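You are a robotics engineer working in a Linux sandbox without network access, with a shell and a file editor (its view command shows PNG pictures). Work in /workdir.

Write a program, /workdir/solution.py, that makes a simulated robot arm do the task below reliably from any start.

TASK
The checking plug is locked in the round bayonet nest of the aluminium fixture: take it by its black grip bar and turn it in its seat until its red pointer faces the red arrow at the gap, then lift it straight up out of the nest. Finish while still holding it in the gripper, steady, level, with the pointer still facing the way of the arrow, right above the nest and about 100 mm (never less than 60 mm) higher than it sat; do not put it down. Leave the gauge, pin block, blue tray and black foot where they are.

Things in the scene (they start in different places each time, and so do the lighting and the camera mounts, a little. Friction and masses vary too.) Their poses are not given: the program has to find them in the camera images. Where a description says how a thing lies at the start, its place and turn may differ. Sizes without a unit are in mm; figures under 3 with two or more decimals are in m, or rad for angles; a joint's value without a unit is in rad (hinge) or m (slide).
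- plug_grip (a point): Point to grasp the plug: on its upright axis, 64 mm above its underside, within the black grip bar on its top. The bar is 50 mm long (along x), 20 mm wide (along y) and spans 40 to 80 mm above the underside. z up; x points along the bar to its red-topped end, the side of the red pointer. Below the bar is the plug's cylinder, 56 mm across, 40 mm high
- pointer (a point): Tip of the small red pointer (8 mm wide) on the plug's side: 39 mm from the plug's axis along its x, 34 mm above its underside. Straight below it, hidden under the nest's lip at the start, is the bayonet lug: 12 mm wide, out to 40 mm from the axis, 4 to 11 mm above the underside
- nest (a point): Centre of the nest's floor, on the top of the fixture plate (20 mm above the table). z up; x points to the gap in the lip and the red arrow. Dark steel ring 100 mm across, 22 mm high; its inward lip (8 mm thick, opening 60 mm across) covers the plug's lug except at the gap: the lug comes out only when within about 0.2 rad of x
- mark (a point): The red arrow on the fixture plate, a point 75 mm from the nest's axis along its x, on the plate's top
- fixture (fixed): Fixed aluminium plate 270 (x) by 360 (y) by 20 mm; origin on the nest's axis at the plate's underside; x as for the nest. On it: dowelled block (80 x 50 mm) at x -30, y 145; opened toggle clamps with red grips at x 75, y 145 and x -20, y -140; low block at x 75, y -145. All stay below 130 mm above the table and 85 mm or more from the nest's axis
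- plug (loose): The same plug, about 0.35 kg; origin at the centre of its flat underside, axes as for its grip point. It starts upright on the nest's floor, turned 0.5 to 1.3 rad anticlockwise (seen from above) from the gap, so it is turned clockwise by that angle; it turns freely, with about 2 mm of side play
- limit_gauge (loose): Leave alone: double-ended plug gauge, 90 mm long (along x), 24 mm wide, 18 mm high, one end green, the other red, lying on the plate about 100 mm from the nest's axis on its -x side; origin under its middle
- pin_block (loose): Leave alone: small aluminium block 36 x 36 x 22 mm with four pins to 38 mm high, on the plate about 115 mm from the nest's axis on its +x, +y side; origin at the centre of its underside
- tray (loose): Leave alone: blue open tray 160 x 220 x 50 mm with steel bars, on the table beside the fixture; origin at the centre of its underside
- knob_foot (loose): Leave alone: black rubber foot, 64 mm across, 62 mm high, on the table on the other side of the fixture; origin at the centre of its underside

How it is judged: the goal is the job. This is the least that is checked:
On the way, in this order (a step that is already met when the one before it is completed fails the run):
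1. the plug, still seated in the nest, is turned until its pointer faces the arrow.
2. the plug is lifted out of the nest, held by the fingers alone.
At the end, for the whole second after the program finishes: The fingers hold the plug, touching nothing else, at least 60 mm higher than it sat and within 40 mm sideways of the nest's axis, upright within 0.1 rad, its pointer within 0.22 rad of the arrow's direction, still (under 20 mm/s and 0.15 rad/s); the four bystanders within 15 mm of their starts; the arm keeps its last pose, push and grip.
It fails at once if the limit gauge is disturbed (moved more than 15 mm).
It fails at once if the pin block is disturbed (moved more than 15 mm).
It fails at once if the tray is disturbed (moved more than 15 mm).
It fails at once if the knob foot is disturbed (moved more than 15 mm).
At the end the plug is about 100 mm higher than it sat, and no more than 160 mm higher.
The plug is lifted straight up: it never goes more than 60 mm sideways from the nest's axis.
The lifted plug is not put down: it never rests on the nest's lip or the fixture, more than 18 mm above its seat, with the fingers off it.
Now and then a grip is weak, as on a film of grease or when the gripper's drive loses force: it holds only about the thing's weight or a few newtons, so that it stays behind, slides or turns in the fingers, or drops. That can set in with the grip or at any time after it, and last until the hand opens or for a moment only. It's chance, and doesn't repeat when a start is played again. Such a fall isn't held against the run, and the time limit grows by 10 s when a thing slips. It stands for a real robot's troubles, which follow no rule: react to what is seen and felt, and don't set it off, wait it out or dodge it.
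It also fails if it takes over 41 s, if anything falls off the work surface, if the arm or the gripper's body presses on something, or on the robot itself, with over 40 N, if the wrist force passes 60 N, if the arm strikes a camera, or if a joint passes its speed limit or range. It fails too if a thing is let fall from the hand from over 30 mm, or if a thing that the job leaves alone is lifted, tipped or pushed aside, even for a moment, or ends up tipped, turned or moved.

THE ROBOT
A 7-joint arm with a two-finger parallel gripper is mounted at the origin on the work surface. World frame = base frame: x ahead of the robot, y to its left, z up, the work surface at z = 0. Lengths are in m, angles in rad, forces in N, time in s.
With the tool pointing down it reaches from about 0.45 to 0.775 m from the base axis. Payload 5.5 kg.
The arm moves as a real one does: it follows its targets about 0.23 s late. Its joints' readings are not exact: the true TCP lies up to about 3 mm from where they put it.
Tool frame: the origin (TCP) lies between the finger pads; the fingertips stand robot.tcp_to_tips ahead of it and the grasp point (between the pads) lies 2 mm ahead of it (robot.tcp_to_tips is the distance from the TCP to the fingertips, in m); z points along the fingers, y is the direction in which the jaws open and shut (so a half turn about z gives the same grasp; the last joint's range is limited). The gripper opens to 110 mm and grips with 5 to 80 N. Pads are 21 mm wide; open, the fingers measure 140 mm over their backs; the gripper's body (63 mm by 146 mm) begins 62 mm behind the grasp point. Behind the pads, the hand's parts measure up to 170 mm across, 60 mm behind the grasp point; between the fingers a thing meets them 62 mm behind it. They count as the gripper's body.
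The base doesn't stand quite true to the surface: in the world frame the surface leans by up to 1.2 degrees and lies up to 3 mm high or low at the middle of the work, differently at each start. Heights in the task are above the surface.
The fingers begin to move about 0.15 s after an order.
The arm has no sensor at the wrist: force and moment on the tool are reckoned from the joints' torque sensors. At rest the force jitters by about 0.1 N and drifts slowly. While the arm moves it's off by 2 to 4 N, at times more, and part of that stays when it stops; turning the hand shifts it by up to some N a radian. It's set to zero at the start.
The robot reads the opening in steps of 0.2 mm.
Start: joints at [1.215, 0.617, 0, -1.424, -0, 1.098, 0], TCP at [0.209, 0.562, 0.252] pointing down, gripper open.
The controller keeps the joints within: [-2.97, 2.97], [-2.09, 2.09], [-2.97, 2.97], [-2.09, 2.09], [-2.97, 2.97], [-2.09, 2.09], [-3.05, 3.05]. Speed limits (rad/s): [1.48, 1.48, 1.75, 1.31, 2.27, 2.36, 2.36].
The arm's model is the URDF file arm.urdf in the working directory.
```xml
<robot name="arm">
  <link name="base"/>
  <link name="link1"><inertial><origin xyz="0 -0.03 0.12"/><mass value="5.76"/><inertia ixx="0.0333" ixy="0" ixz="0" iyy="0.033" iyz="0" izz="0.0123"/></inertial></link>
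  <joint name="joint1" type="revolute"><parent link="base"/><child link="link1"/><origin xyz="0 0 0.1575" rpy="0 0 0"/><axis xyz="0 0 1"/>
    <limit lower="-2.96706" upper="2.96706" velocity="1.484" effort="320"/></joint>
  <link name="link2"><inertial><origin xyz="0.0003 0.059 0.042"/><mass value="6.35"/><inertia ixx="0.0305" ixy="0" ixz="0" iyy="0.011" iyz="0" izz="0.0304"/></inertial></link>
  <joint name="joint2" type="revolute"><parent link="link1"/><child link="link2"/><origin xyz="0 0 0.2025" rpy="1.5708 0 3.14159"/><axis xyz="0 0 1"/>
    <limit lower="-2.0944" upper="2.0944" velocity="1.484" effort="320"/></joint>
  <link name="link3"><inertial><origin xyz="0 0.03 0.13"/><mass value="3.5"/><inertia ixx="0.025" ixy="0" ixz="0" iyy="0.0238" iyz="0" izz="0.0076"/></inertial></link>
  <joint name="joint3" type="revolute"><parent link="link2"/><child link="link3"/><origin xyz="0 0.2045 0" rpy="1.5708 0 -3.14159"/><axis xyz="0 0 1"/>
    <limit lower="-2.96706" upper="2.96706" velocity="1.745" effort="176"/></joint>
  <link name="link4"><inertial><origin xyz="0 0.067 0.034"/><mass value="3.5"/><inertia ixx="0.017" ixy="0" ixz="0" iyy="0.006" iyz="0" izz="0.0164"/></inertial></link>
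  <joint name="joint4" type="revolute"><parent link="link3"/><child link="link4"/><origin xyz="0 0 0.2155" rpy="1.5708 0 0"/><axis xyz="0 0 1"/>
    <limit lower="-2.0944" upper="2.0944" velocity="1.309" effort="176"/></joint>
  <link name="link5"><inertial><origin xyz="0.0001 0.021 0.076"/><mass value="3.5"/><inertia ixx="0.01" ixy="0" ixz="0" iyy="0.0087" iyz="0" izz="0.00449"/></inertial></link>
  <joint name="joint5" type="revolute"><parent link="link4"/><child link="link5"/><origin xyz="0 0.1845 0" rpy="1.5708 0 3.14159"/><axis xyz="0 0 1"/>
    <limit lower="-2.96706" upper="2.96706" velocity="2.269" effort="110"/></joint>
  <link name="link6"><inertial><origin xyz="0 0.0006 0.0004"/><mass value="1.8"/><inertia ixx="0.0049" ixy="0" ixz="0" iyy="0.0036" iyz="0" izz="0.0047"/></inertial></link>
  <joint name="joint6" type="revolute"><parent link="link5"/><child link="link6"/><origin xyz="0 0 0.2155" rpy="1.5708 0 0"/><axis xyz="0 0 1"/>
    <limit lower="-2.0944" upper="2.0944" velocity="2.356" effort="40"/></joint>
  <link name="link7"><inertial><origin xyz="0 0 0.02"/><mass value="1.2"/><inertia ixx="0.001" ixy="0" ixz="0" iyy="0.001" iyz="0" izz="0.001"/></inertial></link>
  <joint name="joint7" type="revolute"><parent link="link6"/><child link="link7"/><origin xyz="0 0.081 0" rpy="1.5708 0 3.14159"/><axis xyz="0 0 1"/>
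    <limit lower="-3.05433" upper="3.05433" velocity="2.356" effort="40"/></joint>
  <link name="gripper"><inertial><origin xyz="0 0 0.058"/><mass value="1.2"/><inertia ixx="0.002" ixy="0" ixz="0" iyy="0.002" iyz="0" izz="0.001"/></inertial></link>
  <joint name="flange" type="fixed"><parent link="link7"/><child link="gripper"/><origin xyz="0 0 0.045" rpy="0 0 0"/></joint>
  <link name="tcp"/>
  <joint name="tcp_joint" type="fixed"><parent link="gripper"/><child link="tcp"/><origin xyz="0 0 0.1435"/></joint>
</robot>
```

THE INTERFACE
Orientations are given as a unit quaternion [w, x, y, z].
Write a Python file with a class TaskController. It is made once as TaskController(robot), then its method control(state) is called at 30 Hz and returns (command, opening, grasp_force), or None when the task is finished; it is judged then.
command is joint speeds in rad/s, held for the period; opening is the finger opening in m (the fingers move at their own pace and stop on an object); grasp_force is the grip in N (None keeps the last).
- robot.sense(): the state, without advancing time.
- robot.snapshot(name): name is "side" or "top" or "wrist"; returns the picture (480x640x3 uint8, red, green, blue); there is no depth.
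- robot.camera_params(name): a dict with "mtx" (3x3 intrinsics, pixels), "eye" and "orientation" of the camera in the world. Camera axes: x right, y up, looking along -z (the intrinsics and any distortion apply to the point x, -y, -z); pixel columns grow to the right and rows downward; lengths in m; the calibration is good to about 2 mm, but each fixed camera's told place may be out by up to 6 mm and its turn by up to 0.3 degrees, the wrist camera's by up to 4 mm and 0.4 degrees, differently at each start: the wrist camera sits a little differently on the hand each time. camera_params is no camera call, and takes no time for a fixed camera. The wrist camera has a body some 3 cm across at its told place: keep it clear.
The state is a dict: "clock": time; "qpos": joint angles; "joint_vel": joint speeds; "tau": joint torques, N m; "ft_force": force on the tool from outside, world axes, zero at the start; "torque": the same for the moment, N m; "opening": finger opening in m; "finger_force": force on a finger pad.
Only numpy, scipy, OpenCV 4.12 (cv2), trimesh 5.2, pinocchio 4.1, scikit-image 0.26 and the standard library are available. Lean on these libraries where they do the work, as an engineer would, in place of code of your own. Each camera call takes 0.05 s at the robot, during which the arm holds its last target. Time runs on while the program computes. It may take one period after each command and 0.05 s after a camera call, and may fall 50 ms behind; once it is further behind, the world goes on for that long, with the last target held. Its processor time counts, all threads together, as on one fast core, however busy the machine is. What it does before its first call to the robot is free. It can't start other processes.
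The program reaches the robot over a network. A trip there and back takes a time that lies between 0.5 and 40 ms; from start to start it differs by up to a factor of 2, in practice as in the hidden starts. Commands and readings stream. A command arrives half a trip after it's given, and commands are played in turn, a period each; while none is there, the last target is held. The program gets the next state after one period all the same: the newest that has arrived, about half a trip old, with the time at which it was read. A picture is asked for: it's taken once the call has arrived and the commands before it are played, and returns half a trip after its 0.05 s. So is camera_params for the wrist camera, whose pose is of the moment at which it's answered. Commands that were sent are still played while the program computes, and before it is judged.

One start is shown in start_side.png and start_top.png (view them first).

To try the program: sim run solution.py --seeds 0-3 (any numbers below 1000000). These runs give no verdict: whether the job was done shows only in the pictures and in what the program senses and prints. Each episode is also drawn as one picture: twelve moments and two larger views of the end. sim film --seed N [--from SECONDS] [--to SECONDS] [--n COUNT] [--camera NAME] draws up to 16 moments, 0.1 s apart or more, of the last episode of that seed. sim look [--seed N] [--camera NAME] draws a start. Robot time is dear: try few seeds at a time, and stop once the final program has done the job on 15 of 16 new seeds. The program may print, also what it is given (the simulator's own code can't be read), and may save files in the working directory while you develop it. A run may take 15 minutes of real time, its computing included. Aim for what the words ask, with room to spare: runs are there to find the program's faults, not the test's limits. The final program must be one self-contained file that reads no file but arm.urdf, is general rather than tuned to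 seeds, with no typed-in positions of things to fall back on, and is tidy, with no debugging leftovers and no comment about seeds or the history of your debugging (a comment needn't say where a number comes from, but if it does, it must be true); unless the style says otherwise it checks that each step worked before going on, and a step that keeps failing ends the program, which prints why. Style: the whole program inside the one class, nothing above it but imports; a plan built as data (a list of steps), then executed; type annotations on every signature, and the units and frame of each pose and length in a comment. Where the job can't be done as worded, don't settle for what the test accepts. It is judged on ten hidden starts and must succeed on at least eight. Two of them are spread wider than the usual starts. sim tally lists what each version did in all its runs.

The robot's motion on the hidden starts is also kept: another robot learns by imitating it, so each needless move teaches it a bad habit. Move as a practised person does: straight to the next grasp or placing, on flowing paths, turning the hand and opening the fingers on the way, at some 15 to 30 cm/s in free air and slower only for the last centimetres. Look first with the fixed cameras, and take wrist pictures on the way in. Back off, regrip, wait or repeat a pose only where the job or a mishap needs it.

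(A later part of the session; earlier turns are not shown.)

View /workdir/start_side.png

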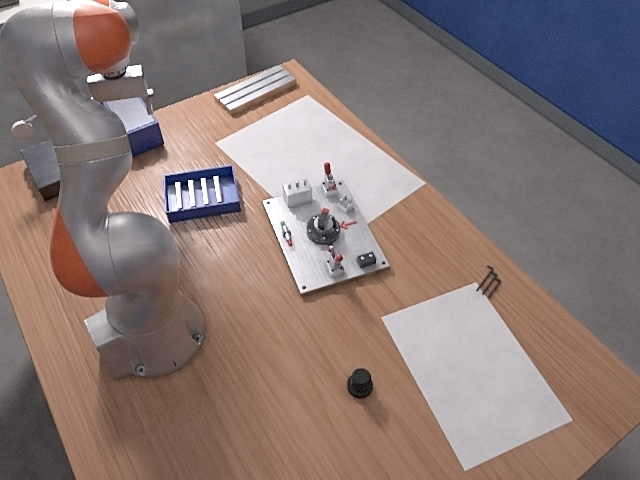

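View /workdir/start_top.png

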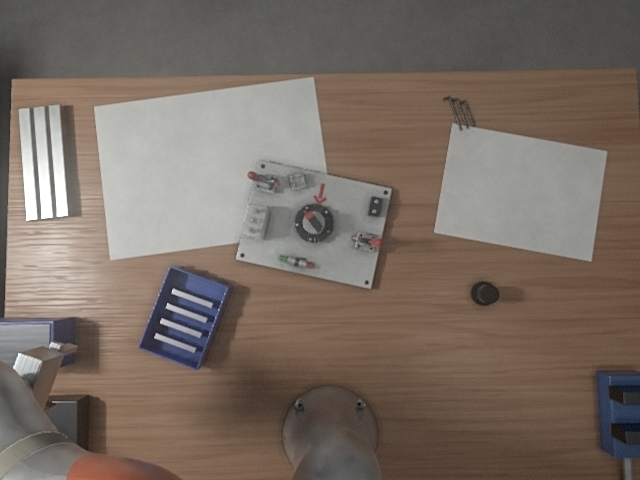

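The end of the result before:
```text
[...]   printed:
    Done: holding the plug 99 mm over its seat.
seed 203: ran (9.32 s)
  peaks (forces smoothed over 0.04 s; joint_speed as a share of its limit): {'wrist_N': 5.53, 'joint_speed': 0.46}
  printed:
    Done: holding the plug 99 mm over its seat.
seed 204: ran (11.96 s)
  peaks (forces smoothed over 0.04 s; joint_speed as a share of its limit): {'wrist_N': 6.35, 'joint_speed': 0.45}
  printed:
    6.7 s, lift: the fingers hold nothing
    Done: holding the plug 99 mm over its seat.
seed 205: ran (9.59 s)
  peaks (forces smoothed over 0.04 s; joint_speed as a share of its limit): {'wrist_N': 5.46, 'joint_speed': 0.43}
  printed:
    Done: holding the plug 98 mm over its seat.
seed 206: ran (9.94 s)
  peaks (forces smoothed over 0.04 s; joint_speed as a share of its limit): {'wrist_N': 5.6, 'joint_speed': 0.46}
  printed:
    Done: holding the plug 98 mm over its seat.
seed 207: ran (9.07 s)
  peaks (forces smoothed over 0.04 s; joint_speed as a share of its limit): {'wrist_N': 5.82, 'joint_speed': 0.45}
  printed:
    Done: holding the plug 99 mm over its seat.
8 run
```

```bash
cd /workdir; sim run solution.py --seeds 208-215 | grep -v drawn; sim film --seed 204 --from 5.6 --to 10.8 --n 12 --camera wrist; python3 - <<'E'
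import cv2,glob,numpy as np
I=[]
for s in range(200,216):
    im=cv2.imread(sorted(glob.glob(f'pics/film_*_{s}.png'))[-1])[675:1125];im=cv2.resize(im,(800,300));cv2.putText(im,str(s),(330,30),0,.9,(0,255,255),2);I.append(im)
cv2.imwrite('dev/w.png',np.vstack([np.hstack(I[i:i+2]) for i in range(0,16,2)]))
E
rm -f f?.py probe.py trial.py; sim tally | tail -20; sed -n 300,640p solution.py
```

View /workdir/dev/w.png

View /workdir/pics/part_4_204.png

```text
seed 208: ran (9.27 s)
  peaks (forces smoothed over 0.04 s; joint_speed as a share of its limit): {'wrist_N': 5.67, 'joint_speed': 0.46}
  printed:
    Done: holding the plug 98 mm over its seat.
seed 209: ran (9.47 s)
  peaks (forces smoothed over 0.04 s; joint_speed as a share of its limit): {'wrist_N': 7.25, 'joint_speed': 0.46}
  printed:
    Done: holding the plug 98 mm over its seat.
seed 210: ran (9.41 s)
  peaks (forces smoothed over 0.04 s; joint_speed as a share of its limit): {'wrist_N': 6.72, 'joint_speed': 0.46}
  printed:
    Done: holding the plug 99 mm over its seat.
seed 211: ran (9.18 s)
  peaks (forces smoothed over 0.04 s; joint_speed as a share of its limit): {'wrist_N': 5.57, 'joint_speed': 0.46}
  printed:
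    Done: holding the plug 99 mm over its seat.
seed 212: ran (9.27 s)
  peaks (forces smoothed over 0.04 s; joint_speed as a share of its limit): {'wrist_N': 8.75, 'joint_speed': 0.46}
  printed:
    Done: holding the plug 99 mm over its seat.
seed 213: ran (9.09 s)
  peaks (forces smoothed over 0.04 s; joint_speed as a share of its limit): {'wrist_N': 6.22, 'joint_speed': 0.42}
  printed:
    Done: holding the plug 99 mm over its seat.
seed 214: ran (8.77 s)
  peaks (forces smoothed over 0.04 s; joint_speed as a share of its limit): {'wrist_N': 6.05, 'joint_speed': 0.4}
  printed:
    Done: holding the plug 99 mm over its seat.
seed 215: ran (9.95 s)
  peaks (forces smoothed over 0.04 s; joint_speed as a share of its limit): {'wrist_N': 4.83, 'joint_speed': 0.46}
  printed:
    Done: holding the plug 99 mm over its seat.
8 run
picture: /workdir/pics/part_4_204.png
versions 1-6: 29 runs
version 7, f3.py: 1 runs, on seeds 16; peak wrist force 61 N, highest fall 1 mm, largest shift of a thing to be left alone 0 mm
version 8, f1.py: 1 runs, on seeds 11; peak wrist force 10 N, highest fall 0 mm, largest shift of a thing to be left alone 0 mm
version 9, f2.py: 3 runs, on seeds 13-15; peak wrist force 7 N, highest fall 68 mm, largest shift of a thing to be left alone 0 mm
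version 10, f3.py: 1 runs, on seeds 16; peak wrist force 23 N, highest fall 2 mm, largest shift of a thing to be left alone 0 mm
version 11, f1.py: 3 runs, on seeds 13-15; peak wrist force 13 N, highest fall 0 mm, largest shift of a thing to be left alone 0 mm
version 12, f1.py: 1 runs, on seeds 17; peak wrist force 8 N, highest fall 0 mm, largest shift of a thing to be left alone 0 mm
version 13, f2.py: 1 runs, on seeds 18; peak wrist force 4 N, highest fall 0 mm, largest shift of a thing to be left alone 0 mm
version 14, f3.py: 2 runs, on seeds 19-20; peak wrist force 11 N, highest fall 1 mm, largest shift of a thing to be left alone 0 mm
version 15, f4.py: 1 runs, on seeds 21; peak wrist force 6 N, highest fall 0 mm, largest shift of a thing to be left alone 0 mm
version 16, solution.py: 16 runs, on seeds 100-115; peak wrist force 8 N, highest fall 1 mm, largest shift of a thing to be left alone 0 mm
version 17, trial.py: 1 runs, on seeds 100; peak wrist force 6 N, highest fall 2 mm, largest shift of a thing to be left alone 0 mm
version 18, solution.py as it stands: 17 runs, on seeds 100,200-215; peak wrist force 9 N, highest fall 0 mm, largest shift of a thing to be left alone 0 mm
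            seen = self._find_loose_plug(self._wrist_view())
            if seen is not None and (self._is_seated(seen) or
                                     last is not None and self._difference(last, seen)[0] < 0.003):
                break
            last = seen
            yield from self._wait(0.25)     # a plug that has just fallen may still be rocking
        else:
            return "the plug isn't to be seen standing in or on the nest"
        self.world_plug = seen
        grasp = self.world_plug * self.plug_tool
        shift, turn = self._difference(grasp, self._world_tool())
        if shift < 0.002 and turn < 0.04:
            return None
        if np.hypot(*grasp.actInv(self._world_tool().translation)[:2]) > 0.008 or turn > 0.3:
            above = self.world_plug * pin.SE3(np.eye(3), np.array([0, 0, 0.045])) * self.plug_tool
            yield from self._wait(self._move(self._stance(above)) - 0.15)
        self._move(self._stance(grasp), speed=0.15)
        return (yield from self._arrive(0.003, self._check_contact))

    # ---------------------------------------------------------------- checks

    def _hand_empty(self) -> bool:
        return self.state["opening"] < self.BAR_WIDTH - 0.004

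    def _grip_weak(self) -> bool:
        return self.state["finger_force"] < 0.7 * self.GRIP

    def _check_grip(self) -> Optional[str]:
        if self._hand_empty():
            return "the fingers hold nothing"
        if self.state["opening"] > self.BAR_WIDTH + 0.003:
            return "the bar doesn't lie flat between the pads"
        return "the grip is weak" if self._grip_weak() else None

    def _keep_hold(self) -> Optional[str]:
        """The check for a plug in the air, where a weak grip is tightened and not given up."""
        if self._grip_weak():
            self.grip = self.HARD_GRIP
        return self._check_held()

    def _check_held(self) -> Optional[str]:
        return "the fingers hold nothing" if self._hand_empty() else self._check_contact()

    def _check_contact(self) -> Optional[str]:
        force = np.linalg.norm(self.state["ft_force"] - self.force_zero)    # N
        return f"the hand meets {force:.0f} N" if force > self.FORCE_LIMIT else None

    def _check_carry(self) -> Optional[str]:
        return self._check_grip() or self._check_contact()

    def _plug_height(self) -> float:
        """The plug's height over its seat [m], as last seen."""
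        return float(self.world_plug.translation[2] - self.world_seat.translation[2])

    def _turn_left(self) -> float:
        """The turn [rad] that the plug, as last seen, lacks to face the arrow."""
        return self._wrap(self.arrow - self._heading(self.world_plug))

    def _is_seated(self, world_plug: pin.SE3) -> bool:
        offset = world_plug.translation - self.nest     # m
        return np.hypot(*offset[:2]) < 0.006 and offset[2] < 0.012 and world_plug.rotation[2, 2] > np.cos(0.15)

    # ---------------------------------------------------------------- motion

    def _move(self, stance: np.ndarray, duration: Optional[float] = None, speed: float = CRUISE) -> float:
        """Starts a straight move to a stance, blended with those under way; returns its duration [s].

        Without a duration [s], it takes as long as the speed [m/s] and the turning rate need.
        """
        change = stance - self.goal
        change[3] = self._wrap(change[3])
        if duration is None:
            at_speed = max(np.linalg.norm(change[:3]) / speed, np.linalg.norm(change[3:]) / self.TURN_RATE)
            duration = at_speed + min(self.RAMP, 0.15 + at_speed)
        self.goal = self.goal + change
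        self.moves.append([change, duration, 0.0])
        return duration

    def _halt(self) -> None:
        """Ends all moves; on a contact, also takes back the lead that the orders have over the arm."""
        self.goal, self.moves = self._reference(), []
        if self._check_contact():
            self._move(self._stance(self._world_tool()), 0.1)

    def _reference(self) -> np.ndarray:
        """The stance to order now: the goal less what is left of each move (sine-shaped ramps)."""
        stance = self.goal.copy()
        for change, duration, elapsed in self.moves:
            ramp = min(self.RAMP, duration / 2)
            t = min(elapsed, duration - elapsed)        # s from the nearer end
            way = t - ramp / 2 if t > ramp else (t - ramp / np.pi * np.sin(np.pi * t / ramp)) / 2
            share = way / (duration - ramp)
            stance -= change * (1 - share if elapsed < duration / 2 else share)
        return stance

    def _give_way(self) -> None:
        """Shifts the goal along any force beyond the sensing noise, so the plug doesn't bind."""
        force = self.state["ft_force"] - self.force_zero
        excess = force - np.clip(force, -self.FORCE_NOISE, self.FORCE_NOISE)
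        self.goal[:3] += self.GIVE * excess * self.PERIOD

    def _wait(self, duration: float) -> Action:
        """Lets the moves run for a time [s]."""
        for _ in range(round(duration / self.PERIOD)):
            yield
        return None

    def _wait_checking(self, duration: float, check: Callable[[], Optional[str]]) -> Action:
        """Lets the moves run for a time [s], or until the check finds a problem."""
        for _ in self._wait(duration):
            yield
            if problem := check():
                return problem
        return None

    def _arrive(self, tolerance: float, check: Callable[[], Optional[str]]) -> Action:
        """Waits, checking, until the hand is within a tolerance [m] of its goal (0.1 m to the rad)."""
        for _ in self._wait(2.0 + max((move[1] - move[2] for move in self.moves), default=0.0)):
            yield
            if problem := check():
                return problem
            shift, turn = self._difference(self._pose(self.goal), self._world_tool())
            if not self.moves and max(shift, 0.1 * turn) < tolerance:
                return None
        return "the hand doesn't reach its goal"

    def _joints_for(self, stance: np.ndarray) -> np.ndarray:
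        """Joint angles [rad] for a stance, with the elbow kept up (joint 3 stays)."""
        wanted = self._pose(stance)
        reach = np.hypot(*stance[:2])                   # m
        outwards = max(self.MIN_REACH - reach, 0.0) ** 2 / 0.14     # m
        wanted.translation[:2] *= 1 + outwards / reach
        q = self.q_target.copy()
        for _ in range(3):
            now = self._world_tool(q)
            error = np.r_[wanted.translation - now.translation, pin.log3(wanted.rotation @ now.rotation.T)]
            jacobian = pin.computeFrameJacobian(self.model, self.data, q, self.tcp, pin.LOCAL_WORLD_ALIGNED)
            jacobian[:, 2] = 0
            q += jacobian.T @ np.linalg.solve(jacobian @ jacobian.T + 1e-5 * np.eye(6), error)
        return np.clip(q, self.model.lowerPositionLimit + 0.02, self.model.upperPositionLimit - 0.02)

    # ---------------------------------------------------------------- geometry

    def _level_base(self) -> pin.SE3:
        """The base's pose in the world, from the torques that carry the resting arm's weight."""
        torques = []                                    # N m, for "up" along each of the base's axes
        for axis in np.eye(3):
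            self.model.gravity.linear = -9.81 * axis
            torques.append(pin.computeGeneralizedGravity(self.model, self.data, self.state["qpos"]).copy())
        up = np.linalg.lstsq(np.transpose(torques), self.state["tau"], rcond=None)[0]
        if np.hypot(*up[:2]) > 0.03:                    # rad: more than the base can lean
            return pin.SE3.Identity()
        tip = pin.Quaternion.FromTwoVectors(up, np.array([0.0, 0.0, 1.0])).matrix()
        pivot = np.array([self.MID_REACH, 0.0, 0.0])    # m: the table keeps its height here
        return pin.SE3(tip, pivot - tip @ pivot)

    def _world_tool(self, q: Optional[np.ndarray] = None) -> pin.SE3:
        """The tool's pose at the given joint angles [rad], by default those last read."""
        pin.framesForwardKinematics(self.model, self.data, self.state["qpos"] if q is None else q)
        return self.data.oMf[self.tcp].copy()

    def _pose(self, stance: np.ndarray) -> pin.SE3:
        lean = pin.exp3(np.array([stance[4], stance[5], 0.0]))
        return pin.SE3(lean @ pin.rpy.rpyToMatrix(0.0, 0.0, stance[3]) @ self.hand_down, stance[:3].copy())

    def _stance(self, world_tool: pin.SE3) -> np.ndarray:
        axes = world_tool.rotation @ self.hand_down
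        lean = pin.Quaternion.FromTwoVectors(np.array([0.0, 0.0, 1.0]), axes[:, 2].copy()).matrix()
        return np.r_[world_tool.translation, pin.rpy.matrixToRpy(lean.T @ axes)[2], pin.log3(lean)[:2]]

    @staticmethod
    def _upright(position: np.ndarray, heading: float) -> pin.SE3:
        return pin.SE3(pin.rpy.rpyToMatrix(0.0, 0.0, heading), np.array(position))

    @staticmethod
    def _heading(pose: pin.SE3) -> float:
        return float(np.arctan2(pose.rotation[1, 0], pose.rotation[0, 0]))

    @staticmethod
    def _wrap(angle: float) -> float:
        return (angle + np.pi) % (2 * np.pi) - np.pi

    @staticmethod
    def _difference(a: pin.SE3, b: pin.SE3) -> tuple[float, float]:
        """Distance [m] and angle [rad] between two poses."""
        step = a.inverse() * b
        return float(np.linalg.norm(step.translation)), float(np.linalg.norm(pin.log3(step.rotation)))

    def _camera_pose(self, params: dict) -> pin.SE3:
        axes = Rotation.from_quat(np.roll(params["orientation"], -1)).as_matrix()
        return self.world_base * pin.SE3(axes @ np.diag([1.0, -1.0, -1.0]), np.array(params["eye"]))

    @staticmethod
    def _corners(box: tuple) -> np.ndarray:
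        return np.array(list(itertools.product(*box)))

    @staticmethod
    def _project(mtx: np.ndarray, camera_body: pin.SE3, points: np.ndarray) -> np.ndarray:
        """Pixels of points [m, the body's frame]."""
        rays = (points @ camera_body.rotation.T + camera_body.translation) @ mtx.T
        return rays[..., :2] / rays[..., 2:]

    @staticmethod
    def _on_level(view: View, pixels: np.ndarray, height: float) -> np.ndarray:
        """The world points [m] that pixels show on the level plane z = height [m]."""
        rays = np.c_[pixels, np.ones(len(pixels))] @ (view.world_camera.rotation @ np.linalg.inv(view.mtx)).T
        eye = view.world_camera.translation
        return eye + rays * ((height - eye[2]) / rays[:, 2:])

    # ---------------------------------------------------------------- seeing

    def _view(self, picture: np.ndarray, mtx: np.ndarray, world_camera: pin.SE3) -> View:
        r, g, b = cv2.split(cv2.GaussianBlur(picture.astype(np.float32), (5, 5), 1.0))
        red = np.minimum(r - g, r + b - 2 * g)
        return self.View((r + g + b) / 3, -red, red / (r + 30), mtx, world_camera)

    def _wrist_view(self) -> View:
        """A wrist picture, with the camera's pose at the moment of its exposure."""
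        before = self.state
        picture = self.robot.snapshot("wrist")
        self.state = self.robot.sense()
        readings = ([before[key], self.state[key]] for key in ("clock", "qpos", "joint_vel"))
        q = CubicHermiteSpline(*readings)(self.state["clock"] - self.PICTURE_AGE)
        return self._view(picture, self.wrist_mtx, self._world_tool(q) * self.tool_camera)

    @staticmethod
    def _sample(image: np.ndarray, pixels: np.ndarray) -> np.ndarray:
        return cv2.remap(image, pixels.astype(np.float32), None, cv2.INTER_LINEAR, borderMode=cv2.BORDER_REPLICATE)

    def _ring_candidates(self, view: View) -> list[np.ndarray]:
        """Nest positions [m] under the best dark rings on a bright ground within the arm's reach."""
        cell = 0.0025                                   # m
        x, y = np.mgrid[0.2:0.9:cell, -0.6:0.6:cell]
        level = np.dstack([x, y, np.full_like(x, self.PLATE_TOP + self.RING_HEIGHT)])
        plan_view = self._sample(view.grey, self._project(view.mtx, view.world_camera.inverse(), level))
        radius = cell * np.hypot(*np.mgrid[-27:28, -27:28])
        ring, ground = (radius > 0.034) & (radius < 0.048), (radius > 0.053) & (radius < 0.066)
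        score = cv2.filter2D(np.log(plan_view + 10), -1, ground / ground.sum() - ring / ring.sum())
        candidates = []
        for _ in range(5):
            best = np.unravel_index(score.argmax(), score.shape)
            candidates.append(np.array([x[best], y[best], self.PLATE_TOP]))
            score[np.hypot(x - x[best], y - y[best]) < 2 * self.RING_RADIUS] = -np.inf
        return candidates

    def _red_heading(self, view: View, centre: np.ndarray, span: tuple[float, float]) -> Optional[float]:
        """Heading [rad] of the red mark that lies level with a centre [m], within a span [m] of it."""
        angles, radii = np.meshgrid(np.linspace(-np.pi, np.pi, 720, endpoint=False), np.linspace(*span, 24))
        points = centre + np.dstack([radii * np.cos(angles), radii * np.sin(angles), np.zeros_like(radii)])
        pixels = self._project(view.mtx, view.world_camera.inverse(), points)
        redness = self._sample(view.redness, pixels)
        share = np.clip((redness - np.median(redness) - 0.08) / 0.15, 0, 1).mean(axis=0)
        width = 0.008 / np.mean(span)                   # rad, about half the mark's width
        smooth = gaussian_filter1d(share, width * 720 / (2 * np.pi), mode="wrap")
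        return float(angles[0, smooth.argmax()]) if smooth.max() > 0.12 else None

    def _pointer_heading(self, view: View, nest: np.ndarray) -> Optional[float]:
        """Rough heading [rad] of the plug seated in a nest [m], from its red top."""
        return self._red_heading(view, nest + [0, 0, self.CAP[2][1]], (0.012, 0.023))

    def _find_mount(self, view: View) -> View:
        """Corrects the wrist camera's pose on the hand from the open pads; returns the corrected view."""
        pad = self._corners(self.PAD) + [0, self.state["opening"] / 2, 0]
        camera_tool, shares = self._fit(
            view.mtx, [(view.grey, pad), (view.grey, pad * [1, -1, 1])], self.tool_camera.inverse(),
            spread=(0.002, 0.002, 0.002, 0.003, 0.003, 0.003), search=24)
        if min(shares) < 0.5:
            return view
        world_tool = view.world_camera * self.tool_camera.inverse()
        self.tool_camera, self.mount_known = camera_tool.inverse(), True
        return view._replace(world_camera=world_tool * self.tool_camera)

    def _find_nest(self, view: View) -> bool:
        """Refines the nest's position and the arrow's heading in a wrist picture."""
        angles = np.linspace(0, 2 * np.pi, 36, endpoint=False)
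        rim = self.RING_RADIUS * np.c_[np.cos(angles), np.sin(angles), np.zeros_like(angles)]
        ring = np.vstack([rim, rim + [0, 0, self.RING_HEIGHT]])
        camera_nest, shares = self._fit(
            view.mtx, [(view.grey, ring)], view.world_camera.inverse() * self._upright(self.nest, 0.0),
            spread=(0.01, 0.01, 0.005, 0.001, 0.001, 0.001), search=40)
        nest = (view.world_camera * camera_nest).translation.copy()
        arrow = self._red_heading(view, nest, self.ARROW_SPAN)
        if shares[0] < 0.5 or arrow is None or abs(self._wrap(arrow - self.arrow)) > 0.3:
            return False
        self.nest, self.arrow = nest, arrow
        return True

    def _fit_plug(self, view: View, guess: pin.SE3, spread: tuple, search: int) -> Optional[pin.SE3]:
        """The plug's pose in the world near a guess, or None if cap and pointer aren't there."""
        parts = [(view.not_red, self._corners(box)) for box in (self.CAP, self.POINTER)]
        camera_plug, shares = self._fit(view.mtx, parts, view.world_camera.inverse() * guess, spread, search)
        return view.world_camera * camera_plug if shares[0] > 0.7 and shares[1] > 0.3 else None

    def _find_seated_plug(self, view: View) -> Optional[pin.SE3]:
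        """The pose of the plug if it stands in the nest."""
        heading = self._pointer_heading(view, self.nest)
        if heading is None:
            return None
        seen = self._fit_plug(view, self._upright(self.nest, heading),
                              spread=(0.002, 0.002, 0.0005, 0.003, 0.003, 0.2), search=24)
        if seen is None or not self._is_seated(seen):
            return None
        return self._upright(np.r_[seen.translation[:2], self.nest[2]], self._heading(seen))

    def _find_loose_plug(self, view: View) -> Optional[pin.SE3]:
        """The pose of the plug in the nest, or else standing or leaning on the ring."""
        if (seen := self._find_seated_plug(view)) is not None:
            return seen
        cap_area = np.ptp(self.CAP[0]) * np.ptp(self.CAP[1])                # m^2
        cap_centre = self._corners(self.CAP).mean(axis=0)                   # m, plug frame
        contours, _ = cv2.findContours((view.redness > 0.27).astype(np.uint8), cv2.RETR_EXTERNAL,
                                       cv2.CHAIN_APPROX_SIMPLE)
        for contour in contours:
            rectangle = cv2.minAreaRect(contour)
            depth = view.mtx[0, 0] * np.sqrt(cap_area / (cv2.contourArea(contour) + 1))     # m, were it the cap
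            centre = view.world_camera.act(depth * np.linalg.solve(view.mtx, np.r_[rectangle[0], 1.0]))
            if np.linalg.norm(centre - self.nest - [0, 0, cap_centre[2]]) > 0.07:
                continue
            corners = self._on_level(view, cv2.boxPoints(rectangle), centre[2])
            side = min(corners[1] - corners[0], corners[2] - corners[1], key=np.linalg.norm)
            heading = self.arrow + self._wrap(2 * (np.arctan2(side[1], side[0]) - self.arrow)) / 2
            guess = self._upright(centre, heading) * self._upright(-cap_centre, 0.0)
            seen = self._fit_plug(view, guess, spread=(0.03, 0.03, 0.02, 0.3, 0.3, 0.2), search=50)
            if seen is not None:
                offset = seen.translation - self.nest                       # m
                if np.hypot(*offset[:2]) < 0.04 and -0.005 < offset[2] < 0.035 and seen.rotation[2, 2] > 0.8:
                    return seen
        return None

    def _look_in_hand(self) -> Optional[str]:
        """Measures how the plug sits in the fingers; returns the problem if it can't be seen there."""
        view = self._wrist_view()
        world_tool = view.world_camera * self.tool_camera.inverse()
        seen = self._fit_plug(view, world_tool * self.tool_plug,
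                              spread=(0.005, 0.002, 0.01, 0.01, 0.05, 0.1), search=40)
        if seen is None:
            return "the plug isn't to be seen in the fingers"
        self.world_plug, self.tool_plug = seen, world_tool.inverse() * seen
        return None

    def _fit(self, mtx: np.ndarray, parts: list[tuple[np.ndarray, np.ndarray]], guess: pin.SE3,
```

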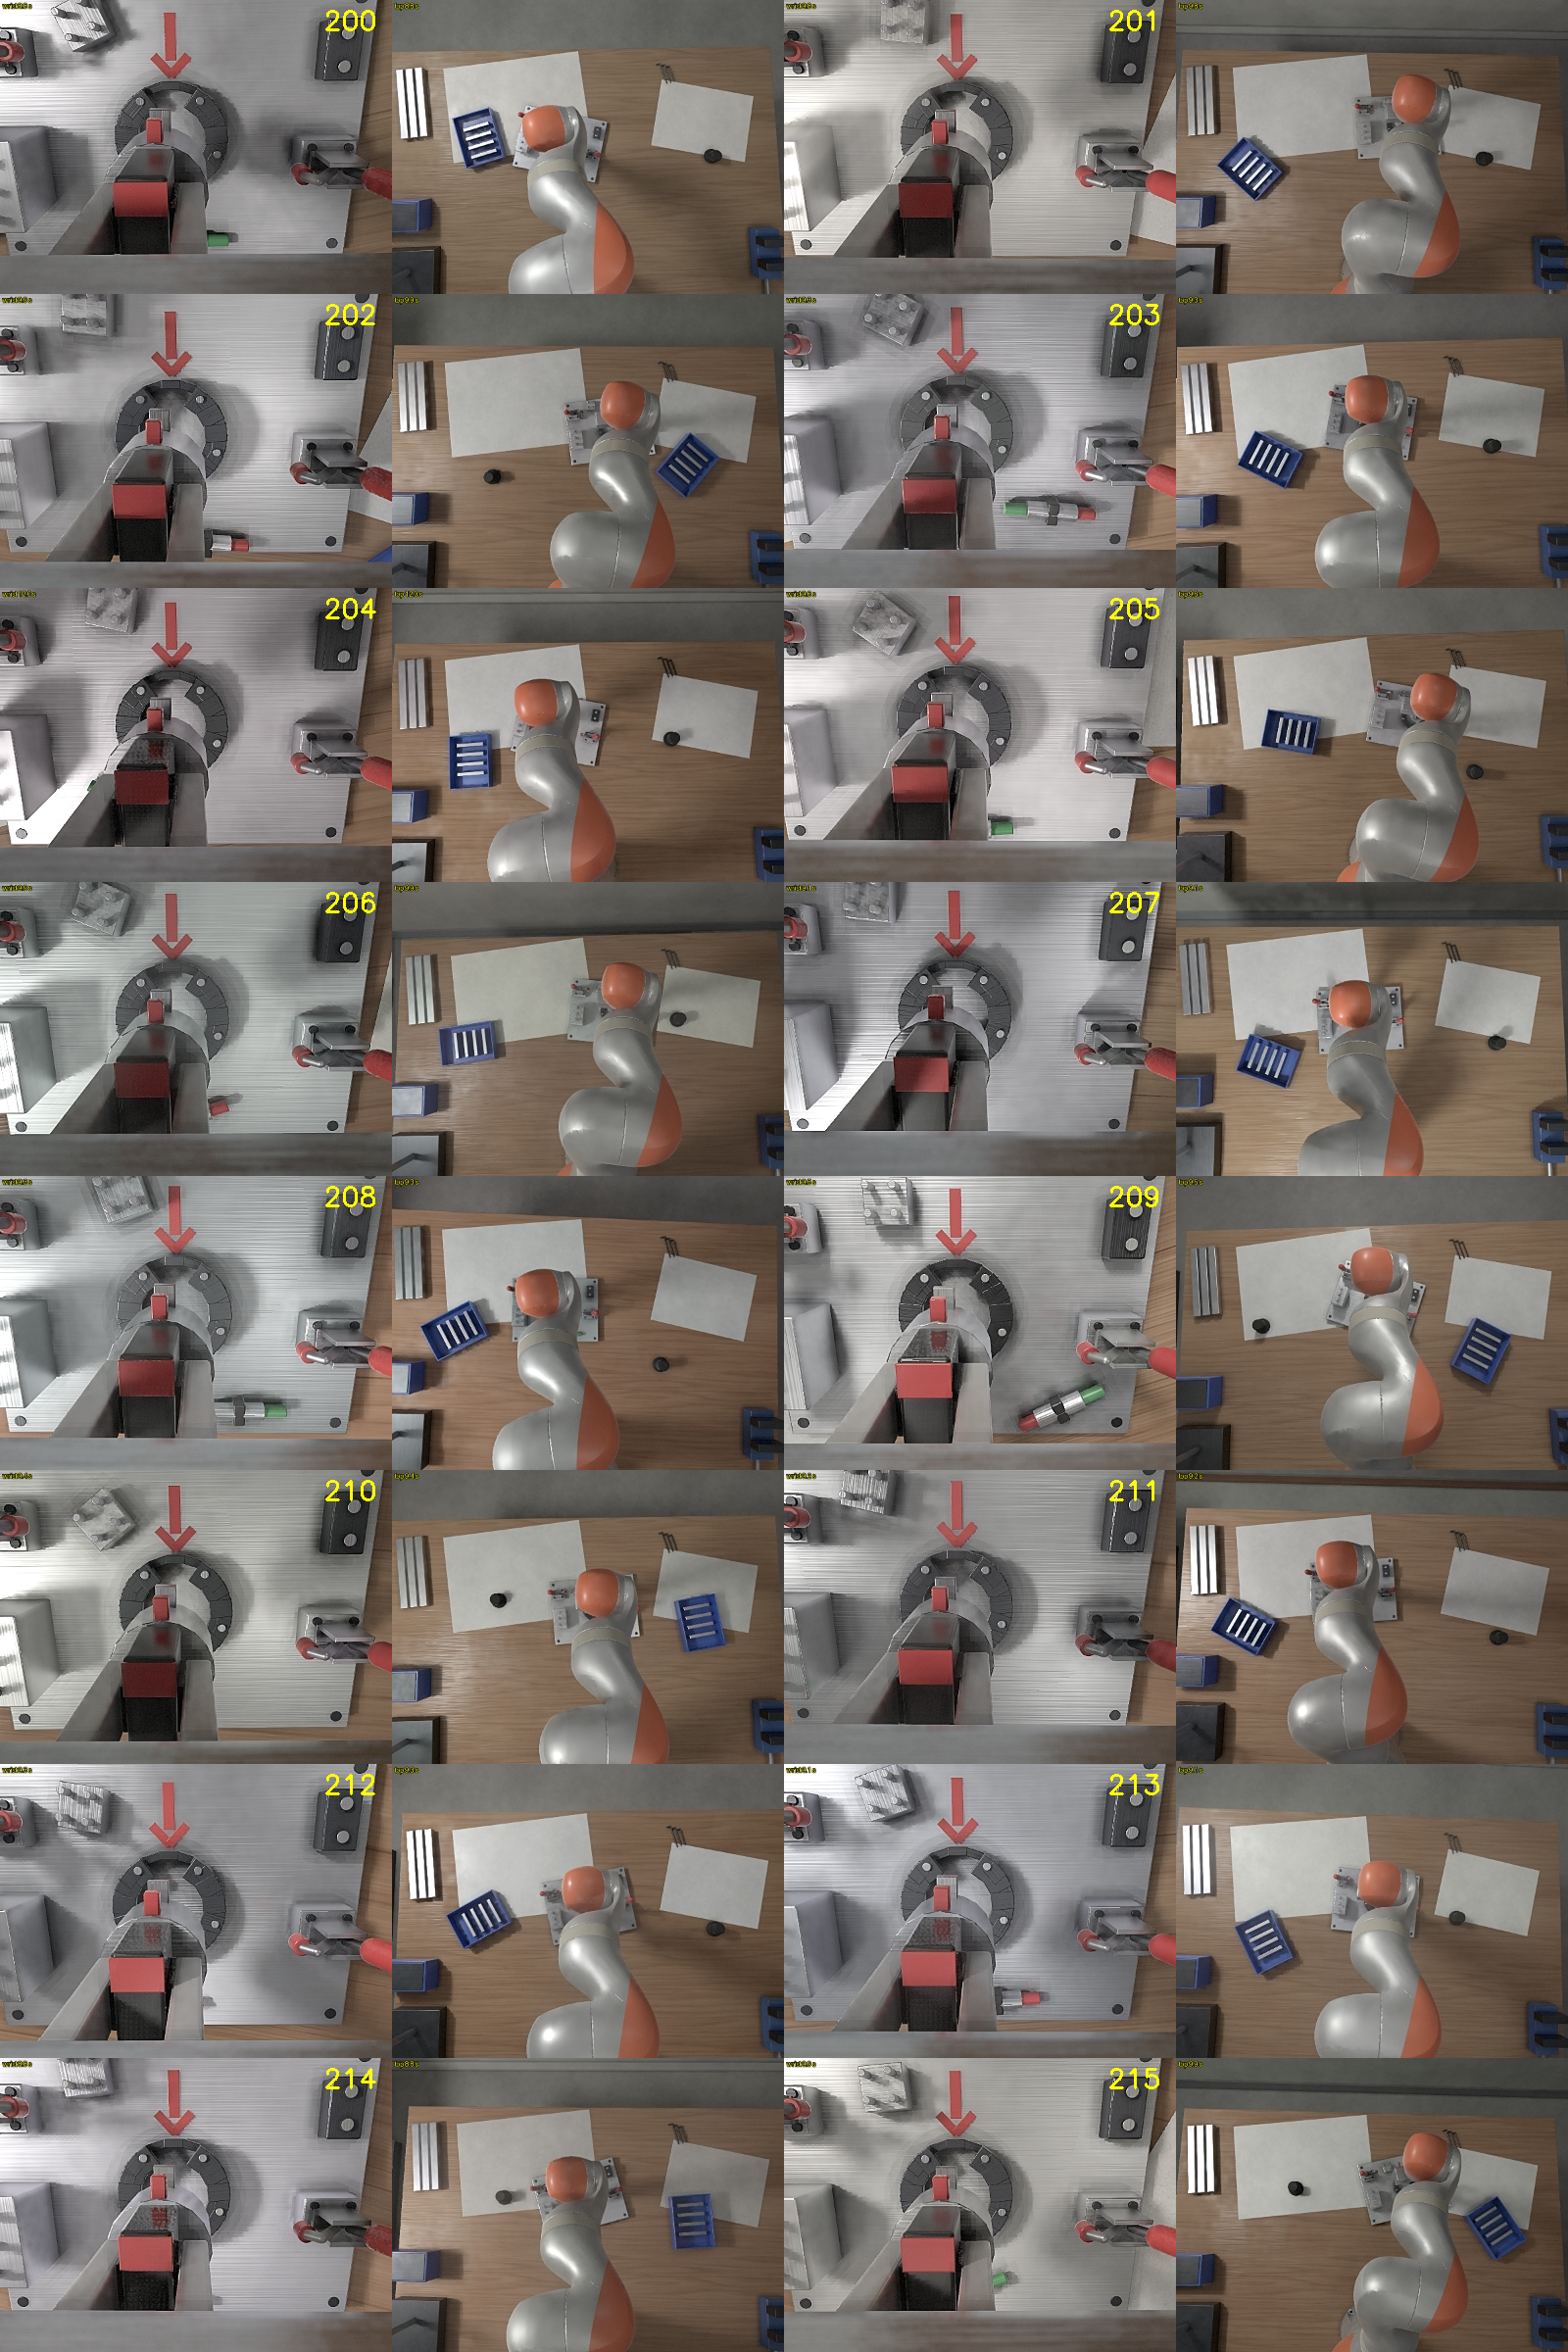

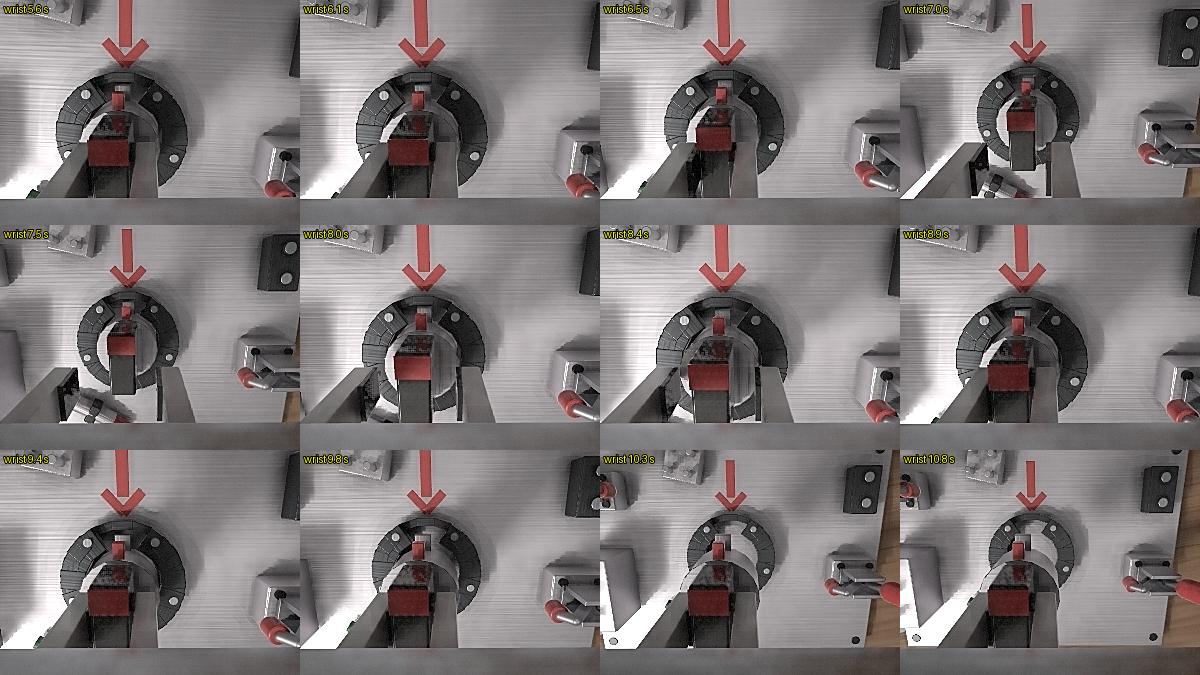

